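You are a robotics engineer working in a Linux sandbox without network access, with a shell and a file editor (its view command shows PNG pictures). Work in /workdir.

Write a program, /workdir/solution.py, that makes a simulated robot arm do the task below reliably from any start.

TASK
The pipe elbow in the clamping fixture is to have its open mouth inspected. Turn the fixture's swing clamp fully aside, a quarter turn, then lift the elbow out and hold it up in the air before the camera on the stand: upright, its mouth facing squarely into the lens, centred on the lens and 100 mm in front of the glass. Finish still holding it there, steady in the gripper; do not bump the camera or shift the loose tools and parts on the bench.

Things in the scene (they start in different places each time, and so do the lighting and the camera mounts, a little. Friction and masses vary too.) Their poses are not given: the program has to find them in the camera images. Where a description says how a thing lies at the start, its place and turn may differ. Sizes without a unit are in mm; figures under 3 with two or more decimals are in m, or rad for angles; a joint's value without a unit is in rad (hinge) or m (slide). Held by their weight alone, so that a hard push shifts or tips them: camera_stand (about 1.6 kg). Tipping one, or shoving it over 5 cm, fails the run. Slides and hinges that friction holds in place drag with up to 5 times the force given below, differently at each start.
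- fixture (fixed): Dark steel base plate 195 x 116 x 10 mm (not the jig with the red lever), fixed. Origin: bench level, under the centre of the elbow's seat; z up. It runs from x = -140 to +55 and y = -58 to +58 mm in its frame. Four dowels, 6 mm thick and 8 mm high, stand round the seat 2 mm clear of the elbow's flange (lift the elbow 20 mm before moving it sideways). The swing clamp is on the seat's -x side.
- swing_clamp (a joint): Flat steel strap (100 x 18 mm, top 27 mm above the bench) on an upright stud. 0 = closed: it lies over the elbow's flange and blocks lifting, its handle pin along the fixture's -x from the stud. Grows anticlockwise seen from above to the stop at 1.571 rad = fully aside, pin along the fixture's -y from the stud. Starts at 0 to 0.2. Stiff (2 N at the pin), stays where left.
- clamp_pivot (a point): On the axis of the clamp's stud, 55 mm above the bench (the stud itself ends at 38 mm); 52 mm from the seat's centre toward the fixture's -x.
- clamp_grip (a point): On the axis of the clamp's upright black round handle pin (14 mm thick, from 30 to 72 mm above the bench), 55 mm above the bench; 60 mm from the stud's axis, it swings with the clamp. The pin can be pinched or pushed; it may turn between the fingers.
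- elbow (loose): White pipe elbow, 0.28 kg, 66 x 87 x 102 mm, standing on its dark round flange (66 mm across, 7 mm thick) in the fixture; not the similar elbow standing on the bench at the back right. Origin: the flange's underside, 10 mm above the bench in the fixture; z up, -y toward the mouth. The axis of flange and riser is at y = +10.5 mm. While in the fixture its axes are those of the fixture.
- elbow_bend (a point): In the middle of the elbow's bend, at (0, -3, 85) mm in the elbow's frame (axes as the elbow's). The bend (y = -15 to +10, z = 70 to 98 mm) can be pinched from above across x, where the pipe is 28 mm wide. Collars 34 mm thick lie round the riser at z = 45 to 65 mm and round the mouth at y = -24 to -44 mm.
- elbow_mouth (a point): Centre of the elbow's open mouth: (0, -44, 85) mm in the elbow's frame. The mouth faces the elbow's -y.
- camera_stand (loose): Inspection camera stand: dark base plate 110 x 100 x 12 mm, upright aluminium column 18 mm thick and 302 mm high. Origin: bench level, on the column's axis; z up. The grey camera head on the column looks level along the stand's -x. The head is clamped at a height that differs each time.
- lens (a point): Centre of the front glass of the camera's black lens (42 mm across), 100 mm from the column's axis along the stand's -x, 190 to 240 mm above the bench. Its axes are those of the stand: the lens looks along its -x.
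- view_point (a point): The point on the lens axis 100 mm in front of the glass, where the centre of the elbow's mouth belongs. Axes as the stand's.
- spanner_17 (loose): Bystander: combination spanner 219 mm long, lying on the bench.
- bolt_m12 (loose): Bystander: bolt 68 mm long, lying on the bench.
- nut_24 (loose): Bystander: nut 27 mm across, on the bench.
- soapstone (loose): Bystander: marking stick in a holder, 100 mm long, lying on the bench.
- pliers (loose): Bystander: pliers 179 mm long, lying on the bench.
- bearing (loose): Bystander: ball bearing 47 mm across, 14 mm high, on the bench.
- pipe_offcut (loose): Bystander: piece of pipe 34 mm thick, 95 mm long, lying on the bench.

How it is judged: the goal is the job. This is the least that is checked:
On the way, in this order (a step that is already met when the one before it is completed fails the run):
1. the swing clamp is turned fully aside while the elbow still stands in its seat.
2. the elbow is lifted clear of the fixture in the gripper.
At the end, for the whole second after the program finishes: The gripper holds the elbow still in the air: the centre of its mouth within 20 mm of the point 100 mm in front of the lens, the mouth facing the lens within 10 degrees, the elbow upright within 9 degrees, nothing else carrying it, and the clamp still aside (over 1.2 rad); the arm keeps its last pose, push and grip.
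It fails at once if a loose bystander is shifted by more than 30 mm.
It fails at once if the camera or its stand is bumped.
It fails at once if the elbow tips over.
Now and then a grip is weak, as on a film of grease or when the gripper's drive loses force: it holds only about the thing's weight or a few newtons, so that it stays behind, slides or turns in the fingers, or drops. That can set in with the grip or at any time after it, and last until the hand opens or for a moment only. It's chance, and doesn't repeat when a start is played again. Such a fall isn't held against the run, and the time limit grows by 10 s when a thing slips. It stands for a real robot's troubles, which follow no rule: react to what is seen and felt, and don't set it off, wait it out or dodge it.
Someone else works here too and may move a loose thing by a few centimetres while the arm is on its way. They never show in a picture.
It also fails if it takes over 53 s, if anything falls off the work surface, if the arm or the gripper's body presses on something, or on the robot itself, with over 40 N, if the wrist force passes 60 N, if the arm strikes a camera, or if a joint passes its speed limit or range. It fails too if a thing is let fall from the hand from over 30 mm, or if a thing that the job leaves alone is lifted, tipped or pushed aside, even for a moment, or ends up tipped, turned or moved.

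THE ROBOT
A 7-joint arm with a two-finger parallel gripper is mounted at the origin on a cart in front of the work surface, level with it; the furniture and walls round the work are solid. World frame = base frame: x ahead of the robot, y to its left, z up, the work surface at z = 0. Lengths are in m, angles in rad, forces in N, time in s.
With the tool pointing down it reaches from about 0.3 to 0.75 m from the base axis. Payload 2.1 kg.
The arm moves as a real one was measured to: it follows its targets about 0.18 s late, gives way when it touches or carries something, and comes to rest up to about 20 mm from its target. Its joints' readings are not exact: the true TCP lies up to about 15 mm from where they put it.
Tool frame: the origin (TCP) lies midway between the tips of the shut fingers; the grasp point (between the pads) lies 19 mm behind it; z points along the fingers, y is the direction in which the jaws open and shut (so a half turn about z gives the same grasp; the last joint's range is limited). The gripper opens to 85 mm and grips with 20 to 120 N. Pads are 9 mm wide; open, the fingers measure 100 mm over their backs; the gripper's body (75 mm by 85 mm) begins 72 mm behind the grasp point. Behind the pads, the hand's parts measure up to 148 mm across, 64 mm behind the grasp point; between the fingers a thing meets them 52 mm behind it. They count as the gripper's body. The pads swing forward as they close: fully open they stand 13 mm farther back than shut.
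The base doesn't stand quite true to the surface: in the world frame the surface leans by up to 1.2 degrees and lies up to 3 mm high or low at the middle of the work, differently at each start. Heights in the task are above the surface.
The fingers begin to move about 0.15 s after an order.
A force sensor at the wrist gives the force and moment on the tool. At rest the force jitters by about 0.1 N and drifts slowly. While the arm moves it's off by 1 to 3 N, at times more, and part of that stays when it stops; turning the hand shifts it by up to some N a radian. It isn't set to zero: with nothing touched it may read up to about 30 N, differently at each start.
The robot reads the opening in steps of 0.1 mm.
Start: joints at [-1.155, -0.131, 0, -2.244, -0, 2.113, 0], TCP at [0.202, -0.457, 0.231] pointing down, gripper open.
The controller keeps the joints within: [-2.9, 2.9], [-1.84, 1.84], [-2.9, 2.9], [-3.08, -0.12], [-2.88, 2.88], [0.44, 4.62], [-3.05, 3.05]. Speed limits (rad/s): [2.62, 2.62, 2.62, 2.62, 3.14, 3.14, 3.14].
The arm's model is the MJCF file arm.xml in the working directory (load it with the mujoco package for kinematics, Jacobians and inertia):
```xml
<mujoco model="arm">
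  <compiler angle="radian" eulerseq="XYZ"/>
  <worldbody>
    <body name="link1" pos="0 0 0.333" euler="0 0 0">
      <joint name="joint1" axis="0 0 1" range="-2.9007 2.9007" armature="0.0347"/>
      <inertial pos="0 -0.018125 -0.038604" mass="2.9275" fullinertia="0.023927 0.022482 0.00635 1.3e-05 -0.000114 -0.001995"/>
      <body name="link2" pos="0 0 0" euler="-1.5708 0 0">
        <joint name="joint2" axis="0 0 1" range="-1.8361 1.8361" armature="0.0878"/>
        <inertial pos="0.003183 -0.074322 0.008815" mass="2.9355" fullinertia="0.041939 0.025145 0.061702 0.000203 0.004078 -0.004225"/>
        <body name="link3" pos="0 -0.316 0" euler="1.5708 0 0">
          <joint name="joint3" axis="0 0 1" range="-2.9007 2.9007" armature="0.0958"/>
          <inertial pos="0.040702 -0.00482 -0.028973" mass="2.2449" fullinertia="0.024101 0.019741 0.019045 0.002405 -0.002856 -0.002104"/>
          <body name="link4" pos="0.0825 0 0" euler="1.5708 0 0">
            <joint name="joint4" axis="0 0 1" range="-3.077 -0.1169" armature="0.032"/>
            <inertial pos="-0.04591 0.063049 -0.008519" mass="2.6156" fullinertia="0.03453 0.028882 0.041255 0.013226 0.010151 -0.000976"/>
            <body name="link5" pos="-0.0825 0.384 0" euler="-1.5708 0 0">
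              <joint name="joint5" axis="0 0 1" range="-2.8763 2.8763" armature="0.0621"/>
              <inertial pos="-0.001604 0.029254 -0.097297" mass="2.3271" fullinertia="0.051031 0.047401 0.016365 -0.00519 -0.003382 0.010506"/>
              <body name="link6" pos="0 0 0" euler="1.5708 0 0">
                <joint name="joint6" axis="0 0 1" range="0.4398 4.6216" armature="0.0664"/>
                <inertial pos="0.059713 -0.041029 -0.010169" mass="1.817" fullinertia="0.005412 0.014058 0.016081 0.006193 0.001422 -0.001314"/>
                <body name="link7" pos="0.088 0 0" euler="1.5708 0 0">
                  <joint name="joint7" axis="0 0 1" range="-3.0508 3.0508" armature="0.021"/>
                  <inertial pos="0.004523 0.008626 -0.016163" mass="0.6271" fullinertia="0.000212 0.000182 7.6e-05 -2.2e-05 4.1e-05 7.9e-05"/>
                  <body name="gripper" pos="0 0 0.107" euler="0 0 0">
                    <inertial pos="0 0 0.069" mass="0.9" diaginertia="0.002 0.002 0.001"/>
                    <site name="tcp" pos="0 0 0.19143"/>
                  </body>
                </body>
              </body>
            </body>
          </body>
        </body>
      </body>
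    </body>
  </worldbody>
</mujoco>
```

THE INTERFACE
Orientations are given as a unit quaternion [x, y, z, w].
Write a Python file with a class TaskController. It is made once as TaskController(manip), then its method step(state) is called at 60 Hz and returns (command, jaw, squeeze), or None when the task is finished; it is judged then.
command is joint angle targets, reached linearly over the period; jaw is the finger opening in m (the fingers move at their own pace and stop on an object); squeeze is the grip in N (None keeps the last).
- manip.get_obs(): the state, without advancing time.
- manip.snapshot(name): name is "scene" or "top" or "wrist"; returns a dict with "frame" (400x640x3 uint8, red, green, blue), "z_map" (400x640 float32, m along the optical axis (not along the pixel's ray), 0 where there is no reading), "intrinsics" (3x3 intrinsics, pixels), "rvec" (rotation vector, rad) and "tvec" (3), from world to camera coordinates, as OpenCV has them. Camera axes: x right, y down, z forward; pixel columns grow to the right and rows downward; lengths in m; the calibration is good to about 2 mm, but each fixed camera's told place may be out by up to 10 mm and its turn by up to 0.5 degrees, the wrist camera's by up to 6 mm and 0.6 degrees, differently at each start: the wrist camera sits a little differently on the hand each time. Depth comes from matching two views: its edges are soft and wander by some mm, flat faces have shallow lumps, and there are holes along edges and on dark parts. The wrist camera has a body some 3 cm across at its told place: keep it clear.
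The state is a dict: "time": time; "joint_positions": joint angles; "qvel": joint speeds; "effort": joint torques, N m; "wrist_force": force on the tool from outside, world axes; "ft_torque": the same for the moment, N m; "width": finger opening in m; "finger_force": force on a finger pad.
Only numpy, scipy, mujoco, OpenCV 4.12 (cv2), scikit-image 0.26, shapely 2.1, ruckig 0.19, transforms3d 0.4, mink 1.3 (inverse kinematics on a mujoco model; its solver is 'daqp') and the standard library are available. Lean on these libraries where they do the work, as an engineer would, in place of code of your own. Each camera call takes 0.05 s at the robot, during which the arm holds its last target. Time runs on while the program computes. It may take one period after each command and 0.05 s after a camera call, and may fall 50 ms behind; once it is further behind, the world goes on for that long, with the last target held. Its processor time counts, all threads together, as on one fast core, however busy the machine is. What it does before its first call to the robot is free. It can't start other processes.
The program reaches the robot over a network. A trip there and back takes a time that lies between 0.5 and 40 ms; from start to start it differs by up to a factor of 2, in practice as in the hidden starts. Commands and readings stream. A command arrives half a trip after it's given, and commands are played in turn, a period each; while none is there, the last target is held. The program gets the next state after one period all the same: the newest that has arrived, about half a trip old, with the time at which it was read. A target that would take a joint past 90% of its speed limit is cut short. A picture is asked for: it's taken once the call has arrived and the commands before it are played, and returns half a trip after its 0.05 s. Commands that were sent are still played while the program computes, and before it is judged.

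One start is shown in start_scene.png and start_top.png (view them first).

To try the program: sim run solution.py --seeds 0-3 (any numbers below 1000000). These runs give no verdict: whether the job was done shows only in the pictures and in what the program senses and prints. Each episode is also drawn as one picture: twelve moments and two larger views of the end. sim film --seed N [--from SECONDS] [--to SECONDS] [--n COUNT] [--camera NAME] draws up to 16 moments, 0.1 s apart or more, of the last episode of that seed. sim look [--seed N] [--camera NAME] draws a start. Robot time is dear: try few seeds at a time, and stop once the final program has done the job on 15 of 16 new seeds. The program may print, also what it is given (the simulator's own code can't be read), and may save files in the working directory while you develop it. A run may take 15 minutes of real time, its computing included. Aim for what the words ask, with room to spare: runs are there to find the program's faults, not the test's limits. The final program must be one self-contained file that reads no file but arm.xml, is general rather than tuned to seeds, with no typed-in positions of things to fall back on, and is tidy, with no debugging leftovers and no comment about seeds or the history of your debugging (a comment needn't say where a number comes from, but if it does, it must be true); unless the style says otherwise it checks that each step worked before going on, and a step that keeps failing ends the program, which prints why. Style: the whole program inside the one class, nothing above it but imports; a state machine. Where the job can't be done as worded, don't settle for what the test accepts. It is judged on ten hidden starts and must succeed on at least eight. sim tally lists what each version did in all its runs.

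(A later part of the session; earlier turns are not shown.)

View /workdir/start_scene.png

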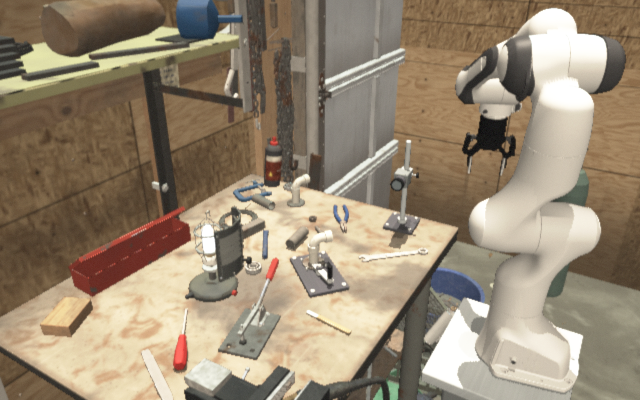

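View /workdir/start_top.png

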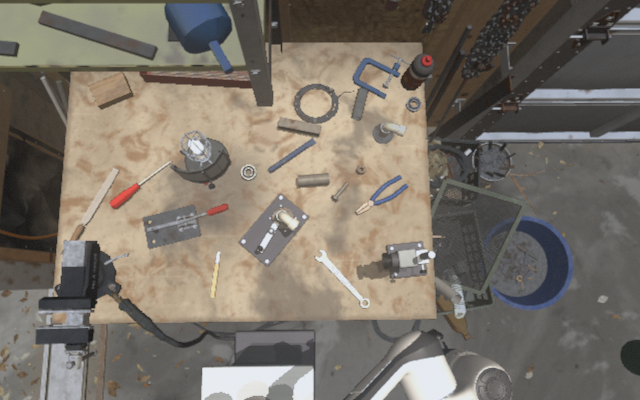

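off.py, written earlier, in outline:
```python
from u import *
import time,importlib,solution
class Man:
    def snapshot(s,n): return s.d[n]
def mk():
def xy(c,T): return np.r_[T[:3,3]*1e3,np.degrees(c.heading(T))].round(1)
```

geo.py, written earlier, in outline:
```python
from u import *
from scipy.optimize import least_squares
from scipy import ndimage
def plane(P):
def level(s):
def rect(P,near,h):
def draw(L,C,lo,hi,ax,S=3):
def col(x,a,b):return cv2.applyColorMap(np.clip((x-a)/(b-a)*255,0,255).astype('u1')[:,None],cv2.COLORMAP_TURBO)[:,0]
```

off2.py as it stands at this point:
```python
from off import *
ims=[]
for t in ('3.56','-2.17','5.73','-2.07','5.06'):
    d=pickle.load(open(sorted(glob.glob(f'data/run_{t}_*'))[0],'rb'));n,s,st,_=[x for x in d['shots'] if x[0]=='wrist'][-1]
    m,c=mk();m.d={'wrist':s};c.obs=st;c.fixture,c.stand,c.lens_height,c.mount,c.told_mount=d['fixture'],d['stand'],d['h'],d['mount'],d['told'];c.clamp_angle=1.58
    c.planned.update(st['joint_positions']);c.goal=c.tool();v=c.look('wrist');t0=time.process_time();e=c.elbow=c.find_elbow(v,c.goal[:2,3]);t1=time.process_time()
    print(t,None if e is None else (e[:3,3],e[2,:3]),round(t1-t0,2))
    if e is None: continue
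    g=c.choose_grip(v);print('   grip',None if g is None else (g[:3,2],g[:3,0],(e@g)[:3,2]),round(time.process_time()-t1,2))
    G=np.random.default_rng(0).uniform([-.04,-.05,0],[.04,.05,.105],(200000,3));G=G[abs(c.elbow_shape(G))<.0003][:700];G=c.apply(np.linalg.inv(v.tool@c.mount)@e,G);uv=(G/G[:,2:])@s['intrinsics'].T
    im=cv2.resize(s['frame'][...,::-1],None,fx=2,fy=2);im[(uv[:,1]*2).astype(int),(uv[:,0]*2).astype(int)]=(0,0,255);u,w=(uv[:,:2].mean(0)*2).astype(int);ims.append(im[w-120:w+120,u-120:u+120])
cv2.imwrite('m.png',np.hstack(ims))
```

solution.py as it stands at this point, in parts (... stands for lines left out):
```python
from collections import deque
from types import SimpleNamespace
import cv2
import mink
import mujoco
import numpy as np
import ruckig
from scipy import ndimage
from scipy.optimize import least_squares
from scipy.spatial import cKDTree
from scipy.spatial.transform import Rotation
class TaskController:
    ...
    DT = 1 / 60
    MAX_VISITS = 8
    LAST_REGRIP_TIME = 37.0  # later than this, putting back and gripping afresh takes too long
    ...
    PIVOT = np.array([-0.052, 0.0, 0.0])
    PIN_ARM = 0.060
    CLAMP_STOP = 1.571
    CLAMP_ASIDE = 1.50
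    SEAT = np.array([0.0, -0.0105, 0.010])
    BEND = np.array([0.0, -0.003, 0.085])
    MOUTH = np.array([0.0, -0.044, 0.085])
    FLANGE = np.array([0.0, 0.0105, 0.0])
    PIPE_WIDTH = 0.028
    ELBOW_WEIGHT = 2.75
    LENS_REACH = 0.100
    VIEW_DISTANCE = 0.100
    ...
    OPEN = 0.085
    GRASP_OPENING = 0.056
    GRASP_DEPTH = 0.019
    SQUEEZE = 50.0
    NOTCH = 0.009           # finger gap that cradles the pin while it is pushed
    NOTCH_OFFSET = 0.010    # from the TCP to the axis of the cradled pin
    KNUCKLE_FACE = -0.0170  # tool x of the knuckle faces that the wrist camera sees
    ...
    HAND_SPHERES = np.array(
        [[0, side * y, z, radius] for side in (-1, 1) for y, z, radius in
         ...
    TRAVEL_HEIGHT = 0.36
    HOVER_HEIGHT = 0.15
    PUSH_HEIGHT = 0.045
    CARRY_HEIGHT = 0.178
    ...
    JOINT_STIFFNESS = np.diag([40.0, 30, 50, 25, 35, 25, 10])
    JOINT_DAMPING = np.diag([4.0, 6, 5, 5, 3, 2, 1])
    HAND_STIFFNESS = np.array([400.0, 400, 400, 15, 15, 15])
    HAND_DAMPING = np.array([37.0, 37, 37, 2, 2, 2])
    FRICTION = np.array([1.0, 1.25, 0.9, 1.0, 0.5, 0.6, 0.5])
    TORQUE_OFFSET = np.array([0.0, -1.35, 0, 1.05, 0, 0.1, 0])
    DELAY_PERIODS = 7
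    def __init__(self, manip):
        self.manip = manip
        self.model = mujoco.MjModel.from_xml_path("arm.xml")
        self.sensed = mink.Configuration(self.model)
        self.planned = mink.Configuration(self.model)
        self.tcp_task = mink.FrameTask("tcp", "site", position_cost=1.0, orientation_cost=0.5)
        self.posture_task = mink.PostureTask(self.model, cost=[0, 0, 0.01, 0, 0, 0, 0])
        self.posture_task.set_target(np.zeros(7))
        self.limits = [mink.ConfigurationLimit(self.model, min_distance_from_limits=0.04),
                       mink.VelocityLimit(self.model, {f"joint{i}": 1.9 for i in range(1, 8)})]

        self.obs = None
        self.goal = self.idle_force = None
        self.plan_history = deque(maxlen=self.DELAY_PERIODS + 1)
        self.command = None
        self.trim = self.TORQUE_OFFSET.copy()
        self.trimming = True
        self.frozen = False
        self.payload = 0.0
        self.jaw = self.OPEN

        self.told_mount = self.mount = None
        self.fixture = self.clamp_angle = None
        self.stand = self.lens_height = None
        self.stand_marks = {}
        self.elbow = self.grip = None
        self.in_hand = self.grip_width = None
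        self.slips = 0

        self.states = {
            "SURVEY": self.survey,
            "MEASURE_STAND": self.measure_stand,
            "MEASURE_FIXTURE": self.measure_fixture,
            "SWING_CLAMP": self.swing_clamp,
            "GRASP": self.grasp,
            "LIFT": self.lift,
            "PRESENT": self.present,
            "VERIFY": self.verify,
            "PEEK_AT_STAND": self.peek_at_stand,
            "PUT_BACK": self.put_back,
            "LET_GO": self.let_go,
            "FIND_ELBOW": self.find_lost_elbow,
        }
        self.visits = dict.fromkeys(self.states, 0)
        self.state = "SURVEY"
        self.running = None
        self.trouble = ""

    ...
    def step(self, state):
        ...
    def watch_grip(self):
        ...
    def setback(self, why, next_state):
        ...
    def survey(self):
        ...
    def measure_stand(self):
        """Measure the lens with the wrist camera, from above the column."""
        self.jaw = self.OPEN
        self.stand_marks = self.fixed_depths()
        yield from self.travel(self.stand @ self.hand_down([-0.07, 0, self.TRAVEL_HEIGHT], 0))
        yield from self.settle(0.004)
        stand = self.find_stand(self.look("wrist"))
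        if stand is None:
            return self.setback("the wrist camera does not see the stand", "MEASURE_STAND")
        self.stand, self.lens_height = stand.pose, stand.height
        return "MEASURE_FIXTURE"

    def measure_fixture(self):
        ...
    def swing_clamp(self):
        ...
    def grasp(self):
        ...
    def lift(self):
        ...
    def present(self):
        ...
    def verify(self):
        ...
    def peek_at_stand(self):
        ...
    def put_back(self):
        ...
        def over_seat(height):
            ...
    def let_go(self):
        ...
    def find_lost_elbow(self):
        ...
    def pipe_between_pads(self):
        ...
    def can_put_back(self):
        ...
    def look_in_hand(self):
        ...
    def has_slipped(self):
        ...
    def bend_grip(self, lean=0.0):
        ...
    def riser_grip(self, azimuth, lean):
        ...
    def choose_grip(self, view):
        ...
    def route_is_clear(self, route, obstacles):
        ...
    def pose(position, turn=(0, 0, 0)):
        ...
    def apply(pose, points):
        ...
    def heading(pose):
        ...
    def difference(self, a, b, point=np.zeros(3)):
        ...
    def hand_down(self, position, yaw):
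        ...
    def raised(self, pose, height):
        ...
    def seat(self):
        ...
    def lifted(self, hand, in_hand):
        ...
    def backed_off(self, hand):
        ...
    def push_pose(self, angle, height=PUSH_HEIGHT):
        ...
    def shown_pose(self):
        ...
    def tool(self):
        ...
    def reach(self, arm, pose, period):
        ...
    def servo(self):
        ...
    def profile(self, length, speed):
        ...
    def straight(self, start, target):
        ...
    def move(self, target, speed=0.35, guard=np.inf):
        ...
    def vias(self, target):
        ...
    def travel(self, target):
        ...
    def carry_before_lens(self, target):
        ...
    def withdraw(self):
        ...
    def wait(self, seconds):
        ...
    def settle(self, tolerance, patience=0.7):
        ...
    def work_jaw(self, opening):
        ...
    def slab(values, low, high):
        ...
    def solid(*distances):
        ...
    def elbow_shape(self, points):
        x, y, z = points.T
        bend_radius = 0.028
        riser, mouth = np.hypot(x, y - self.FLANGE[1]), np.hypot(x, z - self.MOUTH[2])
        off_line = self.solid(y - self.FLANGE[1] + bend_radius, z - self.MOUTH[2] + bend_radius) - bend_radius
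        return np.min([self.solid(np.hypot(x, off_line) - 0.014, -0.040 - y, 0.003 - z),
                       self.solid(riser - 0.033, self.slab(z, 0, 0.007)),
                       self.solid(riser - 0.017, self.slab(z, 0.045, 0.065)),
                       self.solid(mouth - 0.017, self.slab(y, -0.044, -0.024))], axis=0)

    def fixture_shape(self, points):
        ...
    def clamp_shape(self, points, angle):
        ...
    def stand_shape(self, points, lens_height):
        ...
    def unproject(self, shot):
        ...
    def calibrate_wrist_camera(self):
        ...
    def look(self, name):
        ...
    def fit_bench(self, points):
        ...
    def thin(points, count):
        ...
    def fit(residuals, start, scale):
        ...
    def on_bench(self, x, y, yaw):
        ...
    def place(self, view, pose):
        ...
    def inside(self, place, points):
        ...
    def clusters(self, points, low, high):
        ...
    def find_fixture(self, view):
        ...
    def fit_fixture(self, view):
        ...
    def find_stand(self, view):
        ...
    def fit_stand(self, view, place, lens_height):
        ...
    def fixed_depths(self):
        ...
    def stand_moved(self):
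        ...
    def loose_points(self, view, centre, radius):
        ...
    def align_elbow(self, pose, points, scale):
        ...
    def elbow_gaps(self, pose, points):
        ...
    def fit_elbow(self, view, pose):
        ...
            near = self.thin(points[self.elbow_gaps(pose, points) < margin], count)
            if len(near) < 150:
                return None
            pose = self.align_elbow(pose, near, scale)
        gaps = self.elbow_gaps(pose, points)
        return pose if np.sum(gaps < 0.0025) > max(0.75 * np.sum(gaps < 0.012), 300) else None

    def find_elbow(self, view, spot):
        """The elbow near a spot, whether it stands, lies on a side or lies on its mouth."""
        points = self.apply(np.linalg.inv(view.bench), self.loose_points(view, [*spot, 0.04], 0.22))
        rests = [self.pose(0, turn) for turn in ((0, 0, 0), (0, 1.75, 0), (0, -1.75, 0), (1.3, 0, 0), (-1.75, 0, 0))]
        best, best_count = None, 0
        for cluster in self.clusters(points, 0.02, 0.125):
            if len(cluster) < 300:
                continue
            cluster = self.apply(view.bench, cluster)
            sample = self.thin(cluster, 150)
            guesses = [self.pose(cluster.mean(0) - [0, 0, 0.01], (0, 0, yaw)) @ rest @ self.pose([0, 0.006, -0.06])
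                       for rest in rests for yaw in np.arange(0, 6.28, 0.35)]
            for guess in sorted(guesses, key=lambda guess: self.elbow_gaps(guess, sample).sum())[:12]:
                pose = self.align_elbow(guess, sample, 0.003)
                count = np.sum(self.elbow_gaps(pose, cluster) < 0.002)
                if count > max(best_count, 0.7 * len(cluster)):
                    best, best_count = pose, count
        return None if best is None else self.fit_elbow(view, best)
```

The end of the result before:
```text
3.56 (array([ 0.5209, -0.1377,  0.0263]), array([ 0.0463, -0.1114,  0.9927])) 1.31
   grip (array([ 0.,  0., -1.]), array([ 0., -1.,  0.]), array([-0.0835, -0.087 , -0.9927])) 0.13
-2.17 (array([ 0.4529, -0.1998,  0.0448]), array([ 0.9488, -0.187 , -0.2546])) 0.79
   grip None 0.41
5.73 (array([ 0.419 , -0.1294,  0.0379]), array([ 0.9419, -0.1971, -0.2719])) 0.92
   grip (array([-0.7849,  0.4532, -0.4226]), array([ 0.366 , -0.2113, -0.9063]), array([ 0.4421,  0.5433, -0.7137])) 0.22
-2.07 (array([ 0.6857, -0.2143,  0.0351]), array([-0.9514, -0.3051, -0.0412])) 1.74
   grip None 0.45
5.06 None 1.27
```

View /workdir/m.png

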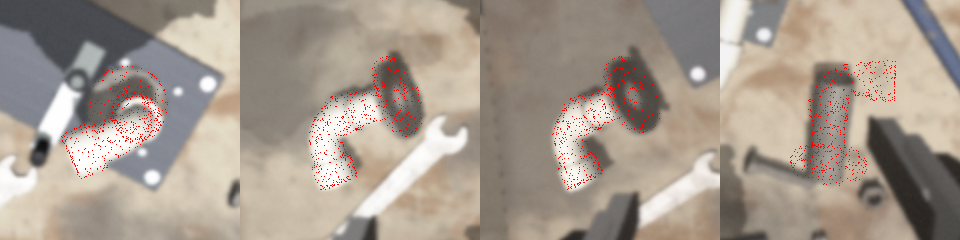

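```bash
cd /workdir; python - <<'E'
s=open('solution.py').read()
i=s.index("    def find_elbow")
s=s[:i]+'''    def find_elbow(self, view, spot):
        """The elbow near a spot, whether it stands or lies on a side, its mouth or its back."""
        points = self.apply(np.linalg.inv(view.bench), self.loose_points(view, [*spot, 0.04], 0.22))
        spine = np.array([self.FLANGE + [0, 0, 0.004], self.FLANGE + [0, 0, 0.055], self.BEND, [0, -0.034, 0.085]])
        # Each way of resting: its turn, and the middle of what then shows from above.
        rests = (((0, 0, 0), (0, -0.005, 0.08)), ((1.3, 0, 0), (0, 0.018, 0.05)), ((-1.75, 0, 0), (0, -0.015, 0.05)),
                 ((0, 1.8, 0), (-0.012, 0, 0.055)), ((0, -1.8, 0), (0.012, 0, 0.055)))
        best, best_count = None, 0
        for cluster in self.clusters(points, 0.02, 0.125):
            if len(cluster) < 300:
                continue
            cluster = self.apply(view.bench, cluster)
            sample = self.thin(cluster, 150)
            for turn, middle in rests:
                guesses = [self.pose(cluster.mean(0), (0, 0, yaw)) @ self.pose(0, turn) @ self.pose(-np.array(middle))
                           for yaw in np.arange(0, 6.28, 0.26)]
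                for guess in sorted(guesses, key=lambda guess: self.elbow_gaps(guess, sample).sum())[:2]:
                    pose = self.align_elbow(guess, sample, 0.003)
                    count = np.sum(self.elbow_gaps(pose, cluster) < 0.0025)
                    whole = cKDTree(cluster[:, :2]).query(self.apply(pose, spine)[:, :2])[0].max() < 0.006
                    if whole and count > max(best_count, 0.7 * len(cluster)):
                        best, best_count = pose, count
        return None if best is None else self.fit_elbow(view, best)
'''
open('solution.py','w').write(s)
E
OMP_NUM_THREADS=1 python off2.py
cat > off3.py <<'E'
from off import *
# elbow profile from in-hand and seated views
from geo import draw,col
A=[]
for t in ('2.07','2.48','-4.68'):
    d=pickle.load(open(sorted(glob.glob(f'data/run_{t}_*'))[0],'rb'))
    m,c=mk();c.fixture,c.stand,c.lens_height,c.mount,c.told_mount=d['fixture'],d['stand'],d['h'],d['mount'],d['told'];c.clamp_angle=1.58
    for n,s,st,S in d['shots']:
        if n=='wrist' and S in('MEASURE_FIXTURE','GRASP'):
            m.d={'wrist':s};c.obs=st;v=c.look('wrist');F=c.fit_fixture(v);e=c.fit_elbow(v,c.seat());print(S,xy(c,np.linalg.inv(c.seat())@e),F and xy(c,np.linalg.inv(c.fixture)@F[0]))
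            A.append(c.apply(np.linalg.inv(e),c.loose_points(v,c.apply(e,c.BEND*.6),.07)))
L=np.vstack(A);g=c.elbow_shape(L);E=L[abs(L[:,0])<.003]
cv2.imwrite('n.png',np.hstack([draw(E,col(c.elbow_shape(E),-.003,.003),(-60,-10),(60,110),(1,2),5),draw(L,col(g,-.003,.003),(-40,-10),(40,110),(0,2),5)]))
E
python off3.py
```

View /workdir/m.png

View /workdir/n.png

```text
3.56 (array([ 0.5241, -0.1322,  0.0285]), array([-0.0036, -0.009 ,  1.    ])) 1.23
   grip (array([ 0.,  0., -1.]), array([ 0., -1.,  0.]), array([-0.0097,  0.    , -1.    ])) 0.12
-2.17 (array([ 0.4529, -0.1998,  0.0448]), array([ 0.9488, -0.187 , -0.2546])) 0.72
   grip None 0.38
5.73 (array([ 0.419 , -0.1294,  0.0379]), array([ 0.9419, -0.1971, -0.2719])) 0.79
   grip (array([-0.7849,  0.4532, -0.4226]), array([ 0.366 , -0.2113, -0.9063]), array([ 0.4421,  0.5433, -0.7137])) 0.2
-2.07 None 1.37
5.06 (array([ 0.588 , -0.0068,  0.0434]), array([-0.2771,  0.9421,  0.189 ])) 1.09
   grip (array([ 0.    , -0.8192, -0.5736]), array([ 0.    , -0.5736,  0.8192]), array([-0.1066,  0.4627, -0.8801])) 0.23
MEASURE_FIXTURE [-0.3  0.5  0.2 -1. ] [-0.3  0.4  0.2  0. ]
MEASURE_FIXTURE [-0.   0.5  0.1 -0.7] [-0.1 -0.   0.   0. ]
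GRASP [ 1.4  1.4 -0.6 -0. ] [-0.6  0.5 -0.7 -0. ]
MEASURE_FIXTURE [0.4 0.9 0.2 0.1] [ 0.2  0.5  0.2 -0. ]
MEASURE_FIXTURE [-0.   0.6  0.   0.4] [-0.2 -0.   0.  -0. ]
GRASP [ 0.8  1.4 -0.9  0.6] [-0.9  0.4 -1.   0.1]
MEASURE_FIXTURE [ 0.2  0.7  0.1 -0.5] [-0.1  0.1  0.1 -0. ]
MEASURE_FIXTURE [ 0.1  0.5 -0.1 -0.3] [-0.2  0.1  0.   0.1]
GRASP [ 1.4  1.2 -0.7  0. ] [-0.7  0.3 -0.7 -0.1]
```

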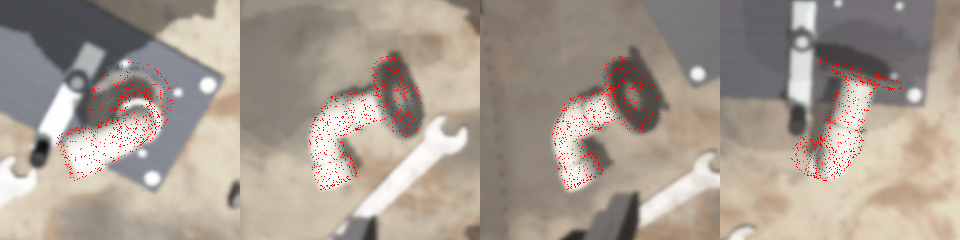

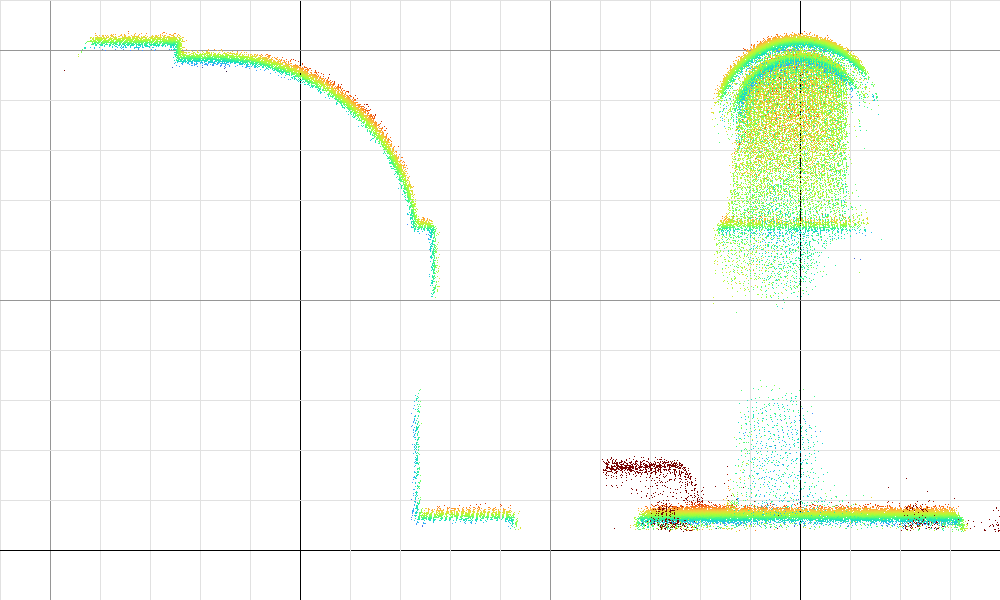

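```bash
cd /workdir; sed -i 's/bend_radius = 0.028/bend_radius = 0.025/; s/np.hypot(x, off_line) - 0.014/np.hypot(x, off_line) - 0.0133/' solution.py
sed 's/^\( *\)if whole and count/\1print(len(cluster),count,whole,pose[2,:3].round(2))\n&/' solution.py > sol_t.py; sed "s/from off import \*/from off import *\nimport sol_t;solution.TaskController=sol_t.TaskController/; s/for t in .*/for t in ('3.56','-2.07','5.06'):/" off2.py > off2t.py; python off2t.py
```

```text
1049 910 True [-0.11 -0.01  0.99]
1049 910 True [-0.11 -0.01  0.99]
1049 211 False [-0.    0.96  0.27]
1049 109 False [-0.    0.96  0.27]
1049 331 False [ 0.04 -0.9   0.43]
1049 359 False [ 0.03 -0.92  0.4 ]
1049 318 False [ 0.3  -0.92  0.24]
1049 559 True [ 0.24  0.59 -0.77]
1049 634 False [-0.16  0.91 -0.37]
1049 507 True [ 0.13  0.71 -0.7 ]
483 353 False [0.86 0.06 0.51]
483 352 False [0.86 0.06 0.51]
483 456 False [0.36 0.9  0.24]
483 456 False [0.31 0.93 0.22]
483 391 False [0.43 0.75 0.51]
483 455 False [ 0.23 -0.94  0.25]
483 425 False [-0.64 -0.62 -0.45]
483 444 False [-0.86 -0.29 -0.42]
483 412 False [ 0.94 -0.   -0.35]
483 412 False [ 0.94 -0.   -0.35]
1045 461 False [-0.62 -0.03  0.79]
1045 455 True [-0.1   0.21  0.97]
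1045 846 False [-1.    0.06  0.  ]
1045 846 False [-1.    0.06  0.  ]
1045 825 False [-0.   -1.   -0.08]
1045 841 False [-0.96 -0.26 -0.06]
1045 839 False [-0.96 -0.27 -0.07]
1045 822 False [-1.   -0.01  0.01]
1045 826 False [0.87 0.49 0.01]
1045 826 False [0.87 0.49 0.01]
3.56 (array([ 0.5209, -0.138 ,  0.0265]), array([ 0.0506, -0.1111,  0.9925])) 1.58
   grip (array([ 0.,  0., -1.]), array([ 0., -1.,  0.]), array([-0.0809, -0.0914, -0.9925])) 0.49
1081 454 False [-0.83  0.02  0.56]
1081 372 False [ 0.86 -0.33  0.4 ]
1081 360 False [0.5  0.87 0.06]
1081 360 False [0.5  0.87 0.06]
1081 340 False [ 0.6  -0.76  0.23]
1081 343 True [-0.2  -0.98 -0.1 ]
1081 414 False [-0.9   0.29 -0.32]
1081 391 False [-0.66  0.09 -0.74]
1081 366 False [ 0.89  0.23 -0.38]
1081 379 False [ 0.9   0.24 -0.36]
753 412 False [ 0.86 -0.18  0.48]
753 345 True [-0.23  0.25  0.94]
753 745 True [0.01 0.98 0.18]
753 745 True [0.02 0.98 0.18]
753 742 False [0.19 0.97 0.16]
753 740 False [0.76 0.63 0.16]
753 492 False [-0.83 -0.46 -0.31]
753 459 False [-0.65 -0.68 -0.34]
753 450 False [ 0.93 -0.24 -0.28]
753 438 False [ 0.92 -0.27 -0.29]
488 274 True [-0.38  0.09  0.92]
488 254 True [-0.11  0.11  0.99]
488 472 False [ 0.99 -0.13 -0.11]
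488 471 False [ 0.97 -0.2  -0.11]
488 459 False [ 0.34 -0.93 -0.12]
488 459 False [ 0.34 -0.93 -0.12]
488 430 False [-1.   -0.   -0.08]
488 434 False [-0.99 -0.07 -0.1 ]
488 459 False [ 0.35 -0.93 -0.12]
488 464 False [ 0.37 -0.92 -0.11]
358 172 False [-0.59  0.09  0.81]
358 174 False [-0.58  0.08  0.81]
358 164 False [-0.63  0.77  0.03]
358 269 False [-0.78  0.62  0.08]
358 255 False [-0.75 -0.66  0.05]
358 229 False [-0.84 -0.53  0.14]
358 212 False [-0.95 -0.1  -0.3 ]
358 207 False [-0.93 -0.13 -0.34]
358 219 False [ 0.99  0.01 -0.13]
358 220 False [ 0.99  0.   -0.13]
-2.07 (array([ 0.591 , -0.0421,  0.0409]), array([0.0216, 0.9854, 0.169 ])) 1.82
   grip None 0.59
735 350 True [-0.21  0.24  0.95]
735 370 True [0.03 0.23 0.97]
735 722 False [0.26 0.95 0.17]
735 720 False [0.27 0.95 0.17]
735 721 False [0.25 0.95 0.17]
735 428 False [0.63 0.7  0.33]
735 479 False [-0.81 -0.44 -0.39]
735 462 False [-0.7  -0.52 -0.5 ]
735 425 False [ 0.85 -0.4  -0.34]
735 443 False [ 0.87 -0.35 -0.35]
1207 357 False [-0.14  0.49  0.86]
1207 361 False [0.71 0.22 0.67]
1207 317 True [-0.28  0.94  0.21]
1207 275 False [0.73 0.67 0.11]
1207 383 False [ 0.88 -0.04  0.47]
1207 383 False [-0.78  0.1   0.62]
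1207 308 False [-0.5  -0.3  -0.81]
1207 305 False [-0.67 -0.2  -0.71]
1207 319 False [ 0.37 -0.58 -0.73]
1207 352 False [ 0.87  0.02 -0.5 ]
434 260 False [0.24 0.25 0.94]
434 263 False [0.24 0.25 0.94]
434 212 False [ 0.94 -0.22  0.25]
434 321 False [0.91 0.39 0.16]
434 253 False [ 0.18 -0.93 -0.31]
434 208 False [ 0.42 -0.88 -0.23]
434 268 False [-0.96 -0.01 -0.29]
434 268 False [-0.96 -0.01 -0.29]
434 185 False [ 0.64 -0.59 -0.49]
434 180 False [ 0.61 -0.61 -0.5 ]
5.06 None 1.41
```

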